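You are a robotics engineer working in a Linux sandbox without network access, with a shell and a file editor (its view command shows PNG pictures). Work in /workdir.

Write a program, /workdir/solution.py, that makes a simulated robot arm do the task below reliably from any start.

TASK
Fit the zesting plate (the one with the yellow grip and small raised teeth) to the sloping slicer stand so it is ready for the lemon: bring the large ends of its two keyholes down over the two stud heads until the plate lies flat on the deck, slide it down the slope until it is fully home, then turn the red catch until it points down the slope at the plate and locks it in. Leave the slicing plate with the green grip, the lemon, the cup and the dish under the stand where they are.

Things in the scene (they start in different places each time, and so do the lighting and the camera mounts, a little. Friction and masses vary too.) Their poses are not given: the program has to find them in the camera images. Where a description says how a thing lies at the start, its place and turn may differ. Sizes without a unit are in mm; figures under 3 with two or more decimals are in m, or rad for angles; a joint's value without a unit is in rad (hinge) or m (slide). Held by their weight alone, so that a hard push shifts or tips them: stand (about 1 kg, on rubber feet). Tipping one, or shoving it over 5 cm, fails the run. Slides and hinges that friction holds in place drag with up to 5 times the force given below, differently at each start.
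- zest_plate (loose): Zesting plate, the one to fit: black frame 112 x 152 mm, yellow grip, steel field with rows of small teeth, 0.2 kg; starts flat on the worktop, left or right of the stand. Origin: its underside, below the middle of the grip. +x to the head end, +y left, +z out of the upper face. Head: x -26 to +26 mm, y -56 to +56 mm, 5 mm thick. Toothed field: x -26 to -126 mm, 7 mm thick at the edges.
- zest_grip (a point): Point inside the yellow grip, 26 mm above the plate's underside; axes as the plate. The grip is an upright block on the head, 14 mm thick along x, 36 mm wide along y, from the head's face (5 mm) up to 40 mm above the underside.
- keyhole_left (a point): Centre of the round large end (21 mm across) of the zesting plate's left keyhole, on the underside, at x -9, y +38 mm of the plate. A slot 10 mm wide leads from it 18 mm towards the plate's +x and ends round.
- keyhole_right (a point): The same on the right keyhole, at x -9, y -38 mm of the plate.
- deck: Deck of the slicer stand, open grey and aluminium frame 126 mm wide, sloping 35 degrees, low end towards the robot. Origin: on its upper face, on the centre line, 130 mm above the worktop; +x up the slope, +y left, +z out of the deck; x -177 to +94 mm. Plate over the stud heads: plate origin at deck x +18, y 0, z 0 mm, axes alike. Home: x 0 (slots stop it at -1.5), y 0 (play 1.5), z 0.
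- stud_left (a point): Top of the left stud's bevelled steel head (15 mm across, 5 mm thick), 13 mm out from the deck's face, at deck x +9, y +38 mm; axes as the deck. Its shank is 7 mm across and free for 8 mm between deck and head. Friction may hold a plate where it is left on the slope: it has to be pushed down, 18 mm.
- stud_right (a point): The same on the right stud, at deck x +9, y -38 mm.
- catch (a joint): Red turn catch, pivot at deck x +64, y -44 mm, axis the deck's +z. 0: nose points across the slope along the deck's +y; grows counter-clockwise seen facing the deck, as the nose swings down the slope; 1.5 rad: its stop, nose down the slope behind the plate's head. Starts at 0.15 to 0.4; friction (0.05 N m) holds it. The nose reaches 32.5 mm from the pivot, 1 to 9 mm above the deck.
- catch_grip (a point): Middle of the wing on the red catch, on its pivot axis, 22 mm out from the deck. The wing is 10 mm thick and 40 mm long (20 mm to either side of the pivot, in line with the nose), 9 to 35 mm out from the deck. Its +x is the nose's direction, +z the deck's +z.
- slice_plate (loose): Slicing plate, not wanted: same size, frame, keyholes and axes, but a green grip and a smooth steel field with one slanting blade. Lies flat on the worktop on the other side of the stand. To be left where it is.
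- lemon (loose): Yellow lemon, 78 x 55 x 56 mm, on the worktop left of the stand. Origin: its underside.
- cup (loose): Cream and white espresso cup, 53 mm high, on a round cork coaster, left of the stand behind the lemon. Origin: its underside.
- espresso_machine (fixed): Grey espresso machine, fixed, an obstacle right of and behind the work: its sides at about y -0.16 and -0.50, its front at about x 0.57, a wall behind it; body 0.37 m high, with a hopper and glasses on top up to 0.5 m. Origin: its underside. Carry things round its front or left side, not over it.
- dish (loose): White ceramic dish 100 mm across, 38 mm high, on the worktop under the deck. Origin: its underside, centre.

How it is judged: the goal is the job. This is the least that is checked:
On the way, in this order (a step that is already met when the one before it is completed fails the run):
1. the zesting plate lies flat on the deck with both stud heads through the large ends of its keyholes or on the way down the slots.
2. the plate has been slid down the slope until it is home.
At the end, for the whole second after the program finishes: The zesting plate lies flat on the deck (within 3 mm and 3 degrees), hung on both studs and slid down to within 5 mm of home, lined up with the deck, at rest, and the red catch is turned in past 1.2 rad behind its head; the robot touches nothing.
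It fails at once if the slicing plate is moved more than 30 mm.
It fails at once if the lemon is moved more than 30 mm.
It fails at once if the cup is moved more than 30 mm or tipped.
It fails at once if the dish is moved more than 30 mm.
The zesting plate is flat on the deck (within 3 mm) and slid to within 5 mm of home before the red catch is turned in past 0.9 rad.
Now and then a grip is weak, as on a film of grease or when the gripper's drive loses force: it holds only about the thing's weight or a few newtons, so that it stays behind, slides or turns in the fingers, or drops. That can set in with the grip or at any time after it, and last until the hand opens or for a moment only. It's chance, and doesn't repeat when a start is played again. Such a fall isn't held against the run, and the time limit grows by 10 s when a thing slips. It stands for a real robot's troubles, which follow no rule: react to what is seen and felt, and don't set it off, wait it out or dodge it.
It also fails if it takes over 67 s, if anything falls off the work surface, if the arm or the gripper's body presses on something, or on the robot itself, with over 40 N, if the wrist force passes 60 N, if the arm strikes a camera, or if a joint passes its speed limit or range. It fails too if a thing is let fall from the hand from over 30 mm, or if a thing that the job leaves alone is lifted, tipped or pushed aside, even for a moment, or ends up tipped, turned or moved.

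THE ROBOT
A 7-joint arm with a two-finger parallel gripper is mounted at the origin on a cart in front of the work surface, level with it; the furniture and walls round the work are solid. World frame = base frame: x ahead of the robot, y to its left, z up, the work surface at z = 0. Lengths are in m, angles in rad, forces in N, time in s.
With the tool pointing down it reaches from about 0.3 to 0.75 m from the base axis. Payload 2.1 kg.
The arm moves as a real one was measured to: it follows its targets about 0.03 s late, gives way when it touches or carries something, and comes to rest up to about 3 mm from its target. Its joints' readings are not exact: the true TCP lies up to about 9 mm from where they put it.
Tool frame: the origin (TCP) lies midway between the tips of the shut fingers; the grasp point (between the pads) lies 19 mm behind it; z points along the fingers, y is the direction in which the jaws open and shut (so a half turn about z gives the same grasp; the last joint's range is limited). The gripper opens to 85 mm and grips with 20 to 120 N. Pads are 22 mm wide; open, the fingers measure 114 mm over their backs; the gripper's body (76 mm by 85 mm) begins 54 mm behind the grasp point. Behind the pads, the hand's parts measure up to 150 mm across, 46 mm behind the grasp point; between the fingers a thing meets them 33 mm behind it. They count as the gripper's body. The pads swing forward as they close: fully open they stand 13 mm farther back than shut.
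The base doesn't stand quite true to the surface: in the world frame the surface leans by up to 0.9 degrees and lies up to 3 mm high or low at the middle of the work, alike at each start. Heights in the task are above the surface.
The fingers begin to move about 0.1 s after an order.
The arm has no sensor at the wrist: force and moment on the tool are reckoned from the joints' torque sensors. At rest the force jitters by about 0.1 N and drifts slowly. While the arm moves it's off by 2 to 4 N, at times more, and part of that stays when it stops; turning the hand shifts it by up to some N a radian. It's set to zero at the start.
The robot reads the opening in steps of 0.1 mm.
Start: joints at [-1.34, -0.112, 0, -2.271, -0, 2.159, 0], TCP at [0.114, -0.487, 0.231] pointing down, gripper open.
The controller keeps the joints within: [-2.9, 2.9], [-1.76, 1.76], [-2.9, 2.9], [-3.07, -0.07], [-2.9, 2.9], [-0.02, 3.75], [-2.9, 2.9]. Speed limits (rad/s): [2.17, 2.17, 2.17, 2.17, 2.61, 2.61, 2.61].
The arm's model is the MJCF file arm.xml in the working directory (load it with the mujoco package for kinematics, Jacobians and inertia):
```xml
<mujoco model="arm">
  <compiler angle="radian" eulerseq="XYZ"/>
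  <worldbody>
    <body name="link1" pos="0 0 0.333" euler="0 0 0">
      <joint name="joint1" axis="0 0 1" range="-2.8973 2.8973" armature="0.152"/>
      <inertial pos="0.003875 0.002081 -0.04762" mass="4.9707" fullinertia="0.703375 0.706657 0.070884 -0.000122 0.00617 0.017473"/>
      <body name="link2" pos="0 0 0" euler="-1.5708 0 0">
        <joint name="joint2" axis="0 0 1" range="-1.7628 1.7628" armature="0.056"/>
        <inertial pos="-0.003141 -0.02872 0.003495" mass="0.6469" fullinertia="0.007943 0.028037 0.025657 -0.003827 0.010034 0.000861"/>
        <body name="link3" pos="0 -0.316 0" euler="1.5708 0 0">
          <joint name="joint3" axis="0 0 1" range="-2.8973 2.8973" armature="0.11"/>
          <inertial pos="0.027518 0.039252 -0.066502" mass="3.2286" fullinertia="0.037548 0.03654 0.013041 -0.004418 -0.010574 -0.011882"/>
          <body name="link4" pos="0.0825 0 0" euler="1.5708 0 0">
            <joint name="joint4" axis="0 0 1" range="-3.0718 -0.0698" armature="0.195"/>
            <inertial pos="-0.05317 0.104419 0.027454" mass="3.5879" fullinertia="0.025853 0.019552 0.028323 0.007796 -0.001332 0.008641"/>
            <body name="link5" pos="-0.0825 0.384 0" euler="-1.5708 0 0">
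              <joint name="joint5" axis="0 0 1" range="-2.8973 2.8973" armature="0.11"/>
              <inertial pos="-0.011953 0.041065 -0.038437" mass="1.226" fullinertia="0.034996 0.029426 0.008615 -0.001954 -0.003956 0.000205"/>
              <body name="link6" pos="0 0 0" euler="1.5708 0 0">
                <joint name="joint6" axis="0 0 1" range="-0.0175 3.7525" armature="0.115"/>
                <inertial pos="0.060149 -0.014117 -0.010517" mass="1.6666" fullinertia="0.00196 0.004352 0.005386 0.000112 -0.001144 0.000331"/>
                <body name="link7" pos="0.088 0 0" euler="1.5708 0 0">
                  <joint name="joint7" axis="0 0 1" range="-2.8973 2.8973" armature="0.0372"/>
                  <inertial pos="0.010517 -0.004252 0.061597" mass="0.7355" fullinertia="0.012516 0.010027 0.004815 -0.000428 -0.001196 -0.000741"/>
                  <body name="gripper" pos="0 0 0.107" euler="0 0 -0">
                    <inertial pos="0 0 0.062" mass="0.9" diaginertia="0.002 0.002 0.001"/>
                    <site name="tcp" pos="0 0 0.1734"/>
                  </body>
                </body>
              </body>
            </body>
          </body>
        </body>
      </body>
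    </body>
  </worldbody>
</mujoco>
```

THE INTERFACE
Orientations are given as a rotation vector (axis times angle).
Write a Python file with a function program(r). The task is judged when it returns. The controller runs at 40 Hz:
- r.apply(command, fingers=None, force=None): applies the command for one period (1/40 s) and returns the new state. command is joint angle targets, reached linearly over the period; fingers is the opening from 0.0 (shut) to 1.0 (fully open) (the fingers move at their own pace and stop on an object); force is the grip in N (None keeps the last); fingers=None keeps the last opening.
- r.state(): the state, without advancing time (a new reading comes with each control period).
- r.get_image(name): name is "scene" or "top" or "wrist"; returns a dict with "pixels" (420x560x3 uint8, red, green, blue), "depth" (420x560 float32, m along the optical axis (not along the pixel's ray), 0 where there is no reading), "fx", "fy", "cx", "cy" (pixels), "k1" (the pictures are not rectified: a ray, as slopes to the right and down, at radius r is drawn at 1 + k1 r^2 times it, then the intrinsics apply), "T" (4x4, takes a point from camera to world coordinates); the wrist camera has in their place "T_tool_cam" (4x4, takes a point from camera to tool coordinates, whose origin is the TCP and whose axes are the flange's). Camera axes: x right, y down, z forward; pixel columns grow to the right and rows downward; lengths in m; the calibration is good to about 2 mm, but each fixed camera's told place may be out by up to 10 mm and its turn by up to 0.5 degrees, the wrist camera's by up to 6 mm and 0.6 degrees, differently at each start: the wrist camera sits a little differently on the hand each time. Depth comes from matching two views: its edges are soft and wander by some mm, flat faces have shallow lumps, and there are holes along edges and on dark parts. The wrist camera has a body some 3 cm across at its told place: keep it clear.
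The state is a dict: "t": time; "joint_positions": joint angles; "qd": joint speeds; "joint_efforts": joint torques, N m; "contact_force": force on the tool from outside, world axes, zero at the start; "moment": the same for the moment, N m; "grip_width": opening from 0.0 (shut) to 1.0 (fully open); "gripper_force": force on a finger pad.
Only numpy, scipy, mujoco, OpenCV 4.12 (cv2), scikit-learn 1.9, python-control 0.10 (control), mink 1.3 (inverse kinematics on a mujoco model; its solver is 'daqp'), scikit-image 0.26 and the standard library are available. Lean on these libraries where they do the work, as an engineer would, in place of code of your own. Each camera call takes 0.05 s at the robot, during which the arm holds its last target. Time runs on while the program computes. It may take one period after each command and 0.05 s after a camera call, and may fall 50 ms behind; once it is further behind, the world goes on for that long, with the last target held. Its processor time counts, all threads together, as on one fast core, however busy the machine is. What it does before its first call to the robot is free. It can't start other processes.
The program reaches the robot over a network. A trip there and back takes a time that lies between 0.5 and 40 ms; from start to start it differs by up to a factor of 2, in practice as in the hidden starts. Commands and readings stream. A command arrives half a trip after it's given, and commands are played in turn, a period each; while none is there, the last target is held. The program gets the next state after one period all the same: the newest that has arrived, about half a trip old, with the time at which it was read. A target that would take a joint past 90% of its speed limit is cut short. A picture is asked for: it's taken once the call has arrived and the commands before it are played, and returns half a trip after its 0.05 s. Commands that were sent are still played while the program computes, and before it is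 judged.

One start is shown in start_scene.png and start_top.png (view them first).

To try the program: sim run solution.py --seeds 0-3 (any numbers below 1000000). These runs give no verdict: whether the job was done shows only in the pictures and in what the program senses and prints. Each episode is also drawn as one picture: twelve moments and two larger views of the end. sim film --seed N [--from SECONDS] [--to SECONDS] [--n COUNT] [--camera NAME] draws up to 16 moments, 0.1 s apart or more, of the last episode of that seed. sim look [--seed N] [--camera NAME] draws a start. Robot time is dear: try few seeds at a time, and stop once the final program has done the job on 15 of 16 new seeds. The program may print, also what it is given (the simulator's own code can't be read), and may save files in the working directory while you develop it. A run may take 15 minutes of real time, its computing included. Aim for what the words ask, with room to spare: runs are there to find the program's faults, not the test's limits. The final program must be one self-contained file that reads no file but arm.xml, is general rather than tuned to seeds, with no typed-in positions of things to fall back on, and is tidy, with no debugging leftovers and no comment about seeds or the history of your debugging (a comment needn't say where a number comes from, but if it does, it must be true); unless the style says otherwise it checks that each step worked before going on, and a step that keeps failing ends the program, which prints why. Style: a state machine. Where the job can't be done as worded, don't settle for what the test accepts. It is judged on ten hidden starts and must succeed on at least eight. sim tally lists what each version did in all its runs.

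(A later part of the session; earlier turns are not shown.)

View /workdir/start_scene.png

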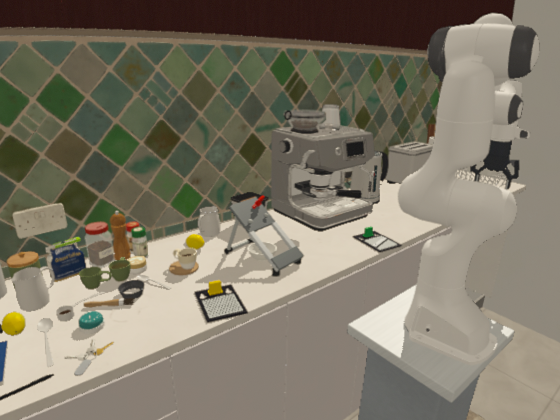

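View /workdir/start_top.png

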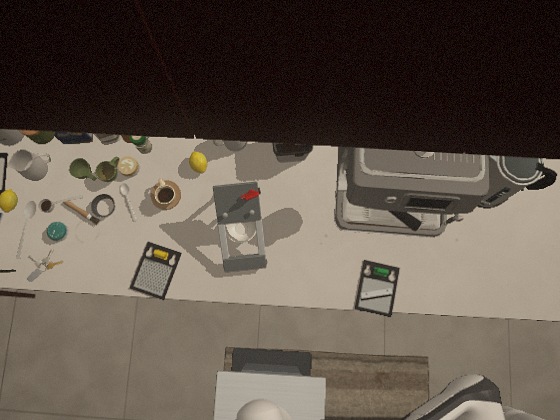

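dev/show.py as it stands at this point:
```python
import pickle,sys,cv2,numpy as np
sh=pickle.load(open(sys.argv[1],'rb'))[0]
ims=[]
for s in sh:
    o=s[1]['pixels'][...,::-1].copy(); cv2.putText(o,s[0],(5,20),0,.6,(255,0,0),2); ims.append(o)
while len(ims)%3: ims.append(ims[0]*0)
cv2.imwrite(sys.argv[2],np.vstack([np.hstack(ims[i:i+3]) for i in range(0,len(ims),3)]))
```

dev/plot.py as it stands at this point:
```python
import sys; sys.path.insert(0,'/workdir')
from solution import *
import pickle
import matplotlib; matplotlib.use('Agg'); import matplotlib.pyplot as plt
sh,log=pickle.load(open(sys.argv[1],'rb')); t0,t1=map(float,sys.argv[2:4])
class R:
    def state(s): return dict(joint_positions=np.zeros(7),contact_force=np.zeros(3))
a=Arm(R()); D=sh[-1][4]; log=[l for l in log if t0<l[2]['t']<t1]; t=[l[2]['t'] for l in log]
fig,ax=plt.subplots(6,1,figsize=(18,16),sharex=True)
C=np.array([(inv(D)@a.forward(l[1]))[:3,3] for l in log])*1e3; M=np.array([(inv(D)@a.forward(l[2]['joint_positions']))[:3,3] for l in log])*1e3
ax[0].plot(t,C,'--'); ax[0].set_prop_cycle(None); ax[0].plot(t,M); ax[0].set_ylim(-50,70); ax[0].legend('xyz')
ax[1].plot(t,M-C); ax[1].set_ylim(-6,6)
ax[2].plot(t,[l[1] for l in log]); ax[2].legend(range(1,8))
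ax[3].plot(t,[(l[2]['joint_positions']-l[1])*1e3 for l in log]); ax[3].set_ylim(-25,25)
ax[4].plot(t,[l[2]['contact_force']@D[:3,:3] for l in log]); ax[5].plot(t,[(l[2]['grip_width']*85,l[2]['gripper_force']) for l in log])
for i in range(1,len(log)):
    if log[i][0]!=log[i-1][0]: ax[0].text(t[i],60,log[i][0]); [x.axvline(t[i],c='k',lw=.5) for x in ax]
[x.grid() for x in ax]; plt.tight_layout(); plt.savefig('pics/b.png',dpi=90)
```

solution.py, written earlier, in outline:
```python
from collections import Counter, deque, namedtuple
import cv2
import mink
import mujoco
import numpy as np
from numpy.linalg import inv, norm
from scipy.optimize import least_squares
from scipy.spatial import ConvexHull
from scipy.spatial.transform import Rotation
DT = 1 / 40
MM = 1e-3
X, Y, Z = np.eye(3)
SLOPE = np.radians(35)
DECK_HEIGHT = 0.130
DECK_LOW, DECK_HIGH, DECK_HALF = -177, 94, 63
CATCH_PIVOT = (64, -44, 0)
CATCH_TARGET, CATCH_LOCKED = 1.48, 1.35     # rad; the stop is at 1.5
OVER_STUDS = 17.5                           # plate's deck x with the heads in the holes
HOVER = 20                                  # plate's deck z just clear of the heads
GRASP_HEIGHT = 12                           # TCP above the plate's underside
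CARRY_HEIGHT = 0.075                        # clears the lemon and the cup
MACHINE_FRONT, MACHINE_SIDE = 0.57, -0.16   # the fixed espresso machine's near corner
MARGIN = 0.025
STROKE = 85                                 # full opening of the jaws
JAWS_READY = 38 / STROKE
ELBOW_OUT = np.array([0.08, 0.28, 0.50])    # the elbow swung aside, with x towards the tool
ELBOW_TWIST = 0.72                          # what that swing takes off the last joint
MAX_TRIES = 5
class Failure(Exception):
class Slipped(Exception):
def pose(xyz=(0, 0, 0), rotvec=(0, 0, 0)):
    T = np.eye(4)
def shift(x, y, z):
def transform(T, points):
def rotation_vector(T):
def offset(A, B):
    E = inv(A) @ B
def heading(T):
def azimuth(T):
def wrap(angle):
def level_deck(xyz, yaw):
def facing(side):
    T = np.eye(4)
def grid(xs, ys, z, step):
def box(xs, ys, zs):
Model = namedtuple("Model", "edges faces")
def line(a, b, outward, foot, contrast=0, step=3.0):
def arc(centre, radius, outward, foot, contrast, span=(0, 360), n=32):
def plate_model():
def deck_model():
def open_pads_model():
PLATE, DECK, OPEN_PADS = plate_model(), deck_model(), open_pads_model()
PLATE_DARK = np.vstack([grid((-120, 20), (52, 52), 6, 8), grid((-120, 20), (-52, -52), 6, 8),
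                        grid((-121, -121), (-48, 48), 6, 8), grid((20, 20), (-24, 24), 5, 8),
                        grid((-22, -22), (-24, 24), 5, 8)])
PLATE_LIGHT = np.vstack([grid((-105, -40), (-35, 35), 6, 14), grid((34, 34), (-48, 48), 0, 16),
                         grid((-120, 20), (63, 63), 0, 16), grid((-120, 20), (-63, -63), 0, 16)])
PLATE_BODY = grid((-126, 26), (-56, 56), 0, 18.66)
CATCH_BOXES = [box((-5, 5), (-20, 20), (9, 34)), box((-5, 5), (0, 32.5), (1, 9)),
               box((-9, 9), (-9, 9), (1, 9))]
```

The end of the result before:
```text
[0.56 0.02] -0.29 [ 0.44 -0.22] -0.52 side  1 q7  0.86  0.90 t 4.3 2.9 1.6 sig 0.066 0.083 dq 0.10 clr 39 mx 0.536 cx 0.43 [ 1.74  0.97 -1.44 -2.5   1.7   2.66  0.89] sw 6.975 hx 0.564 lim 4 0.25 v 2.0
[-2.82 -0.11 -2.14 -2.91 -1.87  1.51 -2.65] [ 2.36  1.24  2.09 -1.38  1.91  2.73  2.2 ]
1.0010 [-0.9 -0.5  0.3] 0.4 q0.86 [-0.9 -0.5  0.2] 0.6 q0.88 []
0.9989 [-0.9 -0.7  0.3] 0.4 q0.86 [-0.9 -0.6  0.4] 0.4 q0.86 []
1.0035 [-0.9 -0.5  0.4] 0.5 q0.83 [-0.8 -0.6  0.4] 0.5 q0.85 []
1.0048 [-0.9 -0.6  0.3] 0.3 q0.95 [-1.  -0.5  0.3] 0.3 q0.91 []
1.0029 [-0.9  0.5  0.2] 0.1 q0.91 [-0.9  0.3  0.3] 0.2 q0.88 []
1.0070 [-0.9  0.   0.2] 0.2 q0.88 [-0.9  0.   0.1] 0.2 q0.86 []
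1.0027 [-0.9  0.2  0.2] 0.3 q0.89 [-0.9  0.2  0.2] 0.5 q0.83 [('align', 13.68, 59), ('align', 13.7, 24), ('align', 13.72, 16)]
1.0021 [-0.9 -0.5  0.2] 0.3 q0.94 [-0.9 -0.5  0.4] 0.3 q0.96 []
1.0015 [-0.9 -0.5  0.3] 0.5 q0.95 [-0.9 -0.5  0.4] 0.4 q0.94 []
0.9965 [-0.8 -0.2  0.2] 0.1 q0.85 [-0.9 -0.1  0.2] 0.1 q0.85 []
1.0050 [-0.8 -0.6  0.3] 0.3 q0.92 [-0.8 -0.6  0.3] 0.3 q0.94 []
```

```bash
cd /workdir; cat > dev/inj.py <<'E'

_st2=Arm.step; INJ=dict(t0=None,n=0)
def st2(self,q,fingers=None,force=None):
    if CUR[0]==WHEN[0] and INJ['t0'] is None: INJ['t0']=self.state['t']
    if INJ['t0'] is not None and self.state['t']>INJ['t0']+WHEN[1] and INJ['n']<=WHEN[2]:
        if INJ['n']==0: print('  INJECT at',self.state['t'],self.tool[:3,3])
        fingers=0.24 if INJ['n']<WHEN[2] else 0.; INJ['n']+=1
    _st2(self,q,fingers,force)
Arm.step=st2
E
cat > dev/inj.sh <<'E'
(cat solution.py dev/dbg.py; echo "WHEN=$2"; cat dev/inj.py) > dev/injected_$1.py; sim run dev/injected_$1.py --seeds $1 | cut -c1-170 | grep -v "on deck"
E
sh dev/inj.sh 0 "('carry',1.0,12)" > /tmp/i0 & sh dev/inj.sh 6 "('carry',0.8,12)" >/tmp/i1 & sh dev/inj.sh 7 "('align',0.0,12)" >/tmp/i2 & wait; cat /tmp/i0 /tmp/i1 /tmp/i2
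```

```text
seed 0: ran (33.91 s, 0.28 s of it while the program computed)
  peaks (forces smoothed over 0.04 s; joint_speed as a share of its limit): {'wrist_N': 6.85, 'joint_speed': 0.79}
  printed:
    [0.0] survey
    [0.9] measure_stand side 1 plate [ 452.4 -285.8    0.    12.     0.     0. ] deck [616.8 154.9 130.  -13.6 -35.    0. ]
    [5.2] measure_plate
    [7.4] grasp side 1 plate [ 446.7 -285.9   -9.7   12.4   -0.1    0.3] deck [610.3 148.1 125.4 -13.7 -34.9   0.1]
    [9.4] lift held [ 0.2 -0.5 11.3 -0.2 -0.  -0. ] w 12.6
    [10.2] carry held [ 0.2 -0.5 11.3 -0.2  0.  -0. ] w 12.6
      INJECT at 11.2083 [ 0.5  -0.11  0.13]
    11.6 s: the grip gave way; going to check_grip
    [11.6] check_grip
    11.8 s: the grip gave way; going to check_grip
    [11.8] check_grip
    11.8 s: the plate has fallen; going to search
    [11.8] search
    [13.3] measure_plate
    [14.5] grasp side 1 plate [554.7  13.8  -6.4   2.8   0.1  -0. ] deck [610.3 148.1 125.4 -13.7 -34.9   0.1]
    [16.4] lift held [ 0.2 -0.8 11.2 -0.3 -0.  -0. ] w 12.8
    [17.2] carry held [ 0.2 -0.8 11.2 -0.3 -0.  -0. ] w 12.8
    18.8 s: the grip gave way; going to check_grip
    [18.8] check_grip
    [19.1] carry held [ 0.4 -1.  13.9 -0.2 -0.3 -0.1] w 12.5
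    [19.8] align held [ 0.4 -1.  13.9 -0.2 -0.3 -0.1] w 12.5
    [20.8] seat
    [22.1] slide
    [25.0] inspect
    [25.9] turn_catch catch 0.28 plate (array([-0.93, -0.55,  0.35]), np.float64(0.5138302614372198))
    [31.0] inspect
    Done: plate -0.9 mm from home, catch at 1.48 rad.
    shares [0.89, 0.86, 0.86, 0.87, 0.96, 0.78, 0.82, 0.97, 0.98, 0.75, 0.76, 0.78, 0.8, 0.78, 0.8, 0.82, 0.78, 0.96, 0.9, 0.98, 0.86]
    /workdir/data/run_455940642065.pkl
seed 0 drawn, picture: /workdir/pics/film_24_0.png
1 run
seed 6: ran (31.86 s, 0.53 s of it while the program computed)
  peaks (forces smoothed over 0.04 s; joint_speed as a share of its limit): {'wrist_N': 6.97, 'joint_speed': 0.79}
  printed:
    [0.0] survey
    [0.9] measure_stand side 1 plate [456.5 329.3   0.  -16.    0.    0. ] deck [596.3  72.8 130.   -3.5 -35.    0. ]
    [4.9] measure_plate
    [6.6] grasp side 1 plate [451.4 330.   -5.2 -16.6  -0.2  -0.1] deck [597.3  72.1 125.5  -3.5 -35.2   0.3]
    [8.6] lift held [ 0.1 -0.3 11.4 -0.2 -0.  -0. ] w 12.6
    [9.4] carry held [ 0.1 -0.3 11.4 -0.2 -0.1 -0. ] w 12.6
      INJECT at 10.2333 [0.51 0.22 0.13]
    10.6 s: the grip gave way; going to check_grip
    [10.6] check_grip
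    10.8 s: the grip gave way; going to check_grip
    [10.8] check_grip
    10.8 s: the plate has fallen; going to search
    [10.8] search
    [12.3] measure_plate
    [13.6] grasp side 1 plate [454.  207.4  -5.5  -6.4  -0.2  -0.1] deck [597.3  72.1 125.5  -3.5 -35.2   0.3]
    [15.6] lift held [ 0.2 -0.2 11.2 -0.2  0.2  0.3] w 12.6
    [16.4] carry held [ 0.2 -0.2 11.2 -0.2  0.2  0.2] w 12.6
    [17.8] align held [ 0.2 -0.2 11.3 -0.2  0.1  0.1] w 12.6
    [18.8] seat
    [20.0] slide
    [23.0] inspect
    [23.9] turn_catch catch 0.32 plate (array([-0.91, -0.6 ,  0.23]), np.float64(0.19407904323093728))
    [28.9] inspect
    Done: plate -1.0 mm from home, catch at 1.47 rad.
    shares [0.92, 0.81, 0.86, 0.9, 0.99, 0.85, 0.78, 0.99, 0.96, 0.9, 0.89, 0.78, 0.76, 0.82, 0.83, 0.73, 0.95, 0.93, 0.94, 0.89]
    /workdir/data/run_456511202921.pkl
seed 6 drawn, picture: /workdir/pics/film_25_6.png
1 run
seed 7: ran (41.43 s, 0.53 s of it while the program computed)
  peaks (forces smoothed over 0.04 s; joint_speed as a share of its limit): {'wrist_N': 12.48, 'joint_speed': 0.79}
  printed:
    [0.0] survey
    [0.9] measure_stand side 1 plate [476.7 344.7   0.   -8.    0.    0. ] deck [663.   50.3 130.   -7.6 -35.    0. ]
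    [4.8] measure_plate
    [6.7] grasp side 1 plate [469.2 342.2  -5.1  -7.9  -0.5  -0.4] deck [659.9  46.2 125.7  -7.4 -35.4   0.1]
    [8.7] lift held [ 0.3 -0.6 11.2 -0.3 -0.  -0.2] w 12.6
    [9.4] carry held [ 0.2 -0.6 11.2 -0.3  0.1 -0.2] w 12.6
    9.9 s: the grip gave way; going to check_grip
    [9.9] check_grip
    10.1 s: the grip gave way; going to check_grip
    [10.1] check_grip
    10.1 s: the plate has fallen; going to search
    [10.1] search
    [11.6] measure_plate
    [12.5] grasp side 1 plate [481.8 336.3  -4.8  -6.1  -0.7  -0.2] deck [659.9  46.2 125.7  -7.4 -35.4   0.1]
    [14.5] lift held [ 0.3 -0.6 11.5 -0.3  0.   0.2] w 12.6
    [15.3] carry held [ 0.3 -0.6 11.5 -0.4  0.2  0.1] w 12.6
    [17.2] align held [ 0.4 -0.7 11.5 -0.4  0.1 -0. ] w 12.6
      INJECT at 17.1833 [0.63 0.05 0.18]
    17.8 s: the grip gave way; going to check_grip
    [17.8] check_grip
    17.8 s: the plate has fallen; going to search
    [17.8] search
    [19.2] measure_plate
    [20.2] grasp side 1 plate [660.6  45.2 131.1  -7.3 -40.8  -0.5] deck [659.9  46.2 125.7  -7.4 -35.4   0.1]
    [22.0] lift held [ 0.4 -0.5 10.7 -0.3  0.3 -0.1] w 12.8
    [22.8] carry held [ 0.4 -0.5 10.8 -0.4  0.3 -0. ] w 12.9
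    [23.7] align held [ 0.3 -0.5 10.9 -0.4  0.1 -0.2] w 12.9
    [24.6] seat
    26.2 s: the plate did not come down flat on the deck; going to align
    [26.2] align held [ 0.3 -0.5 10.8 -0.4  0.2  0. ] w 13.0
    [28.1] seat
    [29.5] slide
    [32.5] inspect
    [33.5] turn_catch catch 0.34 plate (array([-0.91, -0.12,  0.26]), np.float64(0.4515697062352032))
    [38.5] inspect
    Done: plate -0.9 mm from home, catch at 1.48 rad.
    shares [0.9, 0.84, 0.84, 0.86, 0.97, 0.85, 0.85, 0.96, 0.97, 0.88, 0.89, 0.91, 0.96, 0.93, 0.9, 0.83, 0.83, 0.86, 0.33, 0.86, 0.31, 0.79, 0.45, 0.9, 0.73, 0.79, 0.82,
    /workdir/data/run_501553079106.pkl
seed 7 drawn, picture: /workdir/pics/film_26_7.png
1 run
```

```bash
cd /workdir; python dev/show.py data/run_501553079106.pkl pics/s0.png; python - <<'E'
import sys; sys.path.insert(0,'/workdir')
from solution import *
import pickle,cv2
np.set_printoptions(suppress=True,precision=1)
sh=pickle.load(open('data/run_501553079106.pkl','rb'))[0]
for n,im,cam,tool,deck,held in sh[9:]:
    v=View(im,cam); P=find_plate(v) if n[0] in 'sm' and n[:4]!='seat' or n[0]=='i' else tool@held
    D,q=fit(v,DECK,deck,(16,10,6,3,2),(.01,)*3+(1e-4,1e-4,.03),hidden=behind_plate(v,P)); print(n,round(q,2),offset(sh[1][4],D),offset(D,P))
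o=cv2.imread('pics/s0.png'); cv2.imwrite('pics/a.png',o[1260:2940])
E
```

View /workdir/pics/a.png

```text
search 19.2 0.81 (array([10.5, -1.1, -7.9]), np.float64(0.15741659998996027)) (array([-7. ,  0.2, 12. ]), np.float64(5.5125709367070925))
measure_plate 20.2 0.8 (array([10.9, -1.2, -8. ]), np.float64(0.13378256924899407)) (array([-7.1,  0.3, 11.9]), np.float64(5.378212475199826))
grasp 22.0 0.84 (array([10.2, -1.6, -8. ]), np.float64(0.07490906259023761)) (array([-6.6,  0.7, 11.9]), np.float64(5.366977315896979))
lift 22.8 0.81 (array([10.8, -2.6, -8. ]), np.float64(0.010489571847648422)) (array([-11.8,   1.7,  36.9]), np.float64(5.460563335453338))
carry 23.7 0.37 (array([10.6,  0.2, -7.8]), np.float64(1.254880451404088)) (array([-5. , -0.4, 54.4]), np.float64(1.198347749703039))
align 24.6 0.79 (array([10.1, -0.9, -7.9]), np.float64(0.21396458442993657)) (array([ 7.3,  1. , 27.5]), np.float64(0.3545953201909519))
seat 25.7 0.8 (array([10. , -0.7, -7.9]), np.float64(0.21189305699765765)) (array([ 7.3,  0.6, 12.5]), np.float64(0.39075652758414997))
align 26.8 0.77 (array([10. , -0.7, -7.8]), np.float64(0.196893698448876)) (array([ 6.5, -0.1, 27.1]), np.float64(0.3824922890380825))
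align 27.5 0.75 (array([10. , -0.3, -7.9]), np.float64(0.22960441777891363)) (array([14.7, -0.3, 20.4]), np.float64(0.2150007225606816))
align 28.1 0.78 (array([10.1, -0.8, -7.9]), np.float64(0.18578698122887372)) (array([17.1,  0.5, 20.4]), np.float64(0.18746095191922177))
seat 29.5 0.62 (array([ 9.9, -0.5, -8. ]), np.float64(0.15958848817909135)) (array([16.9,  0.1, -0.3]), np.float64(0.1352069832098435))
inspect 33.5 0.95 (array([ 9.8, -1.7, -8.2]), np.float64(0.012763742382787357)) (array([-0.9, -0.1,  0.2]), np.float64(0.26810745084187404))
inspect 40.0 0.97 (array([10. , -0.9, -8.8]), np.float64(0.2432760630800388)) (array([-0.9, -0.1,  0.4]), np.float64(0.38918477895568626))
```

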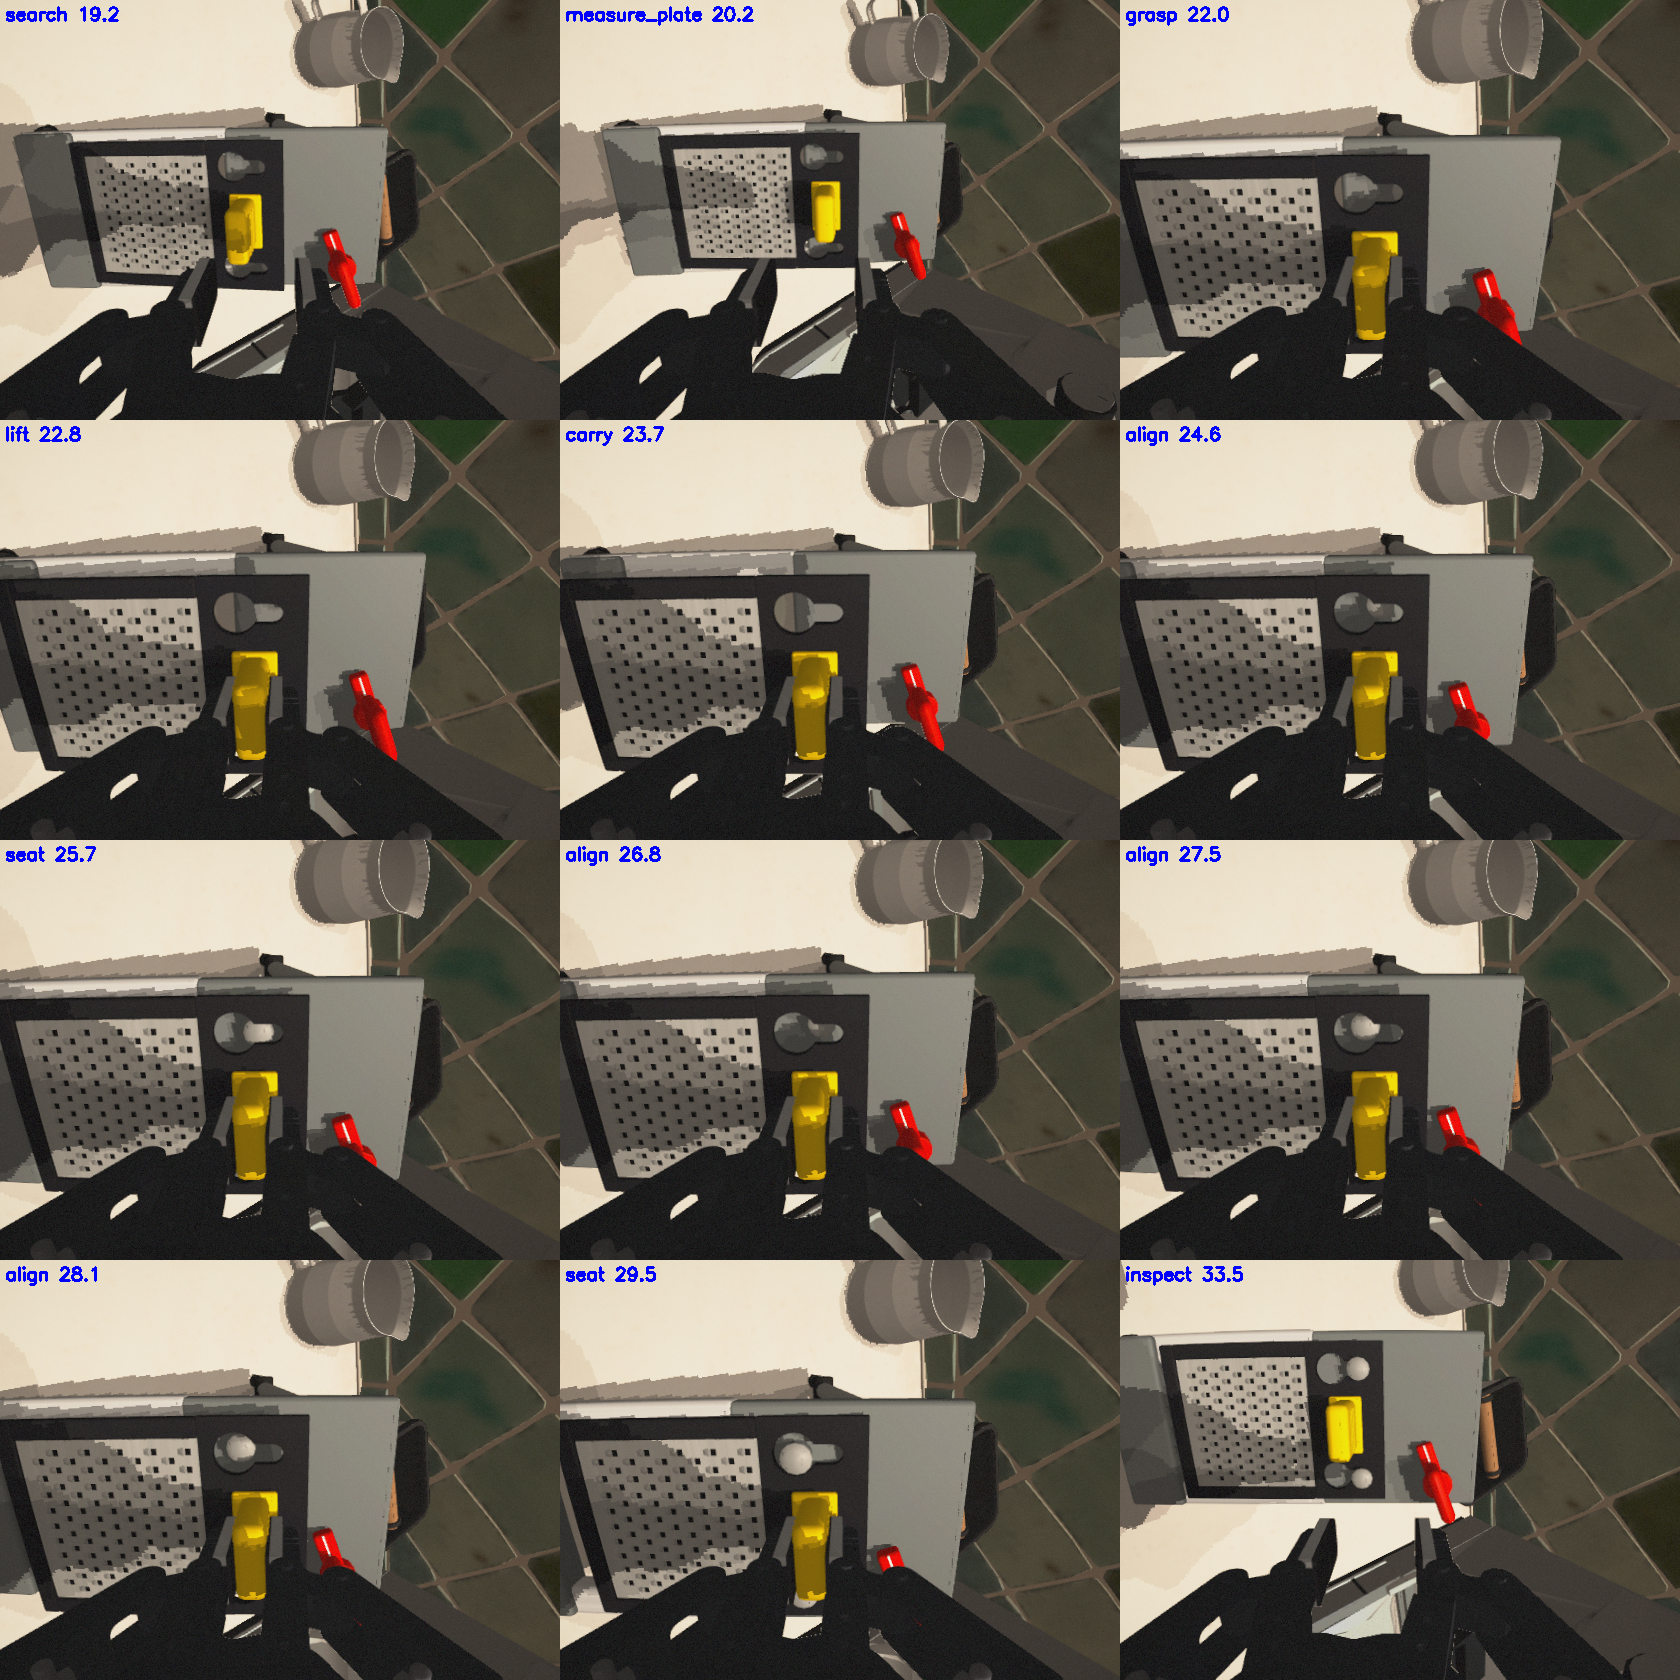

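```bash
cd /workdir; python dev/plot.py data/run_501553079106.pkl 16.5 19.5; sim film --seed 7 --from 17.1 --to 18.6 --n 12 --camera wrist
```

View /workdir/pics/b.png

```text
picture: /workdir/pics/part_0_7.png
```

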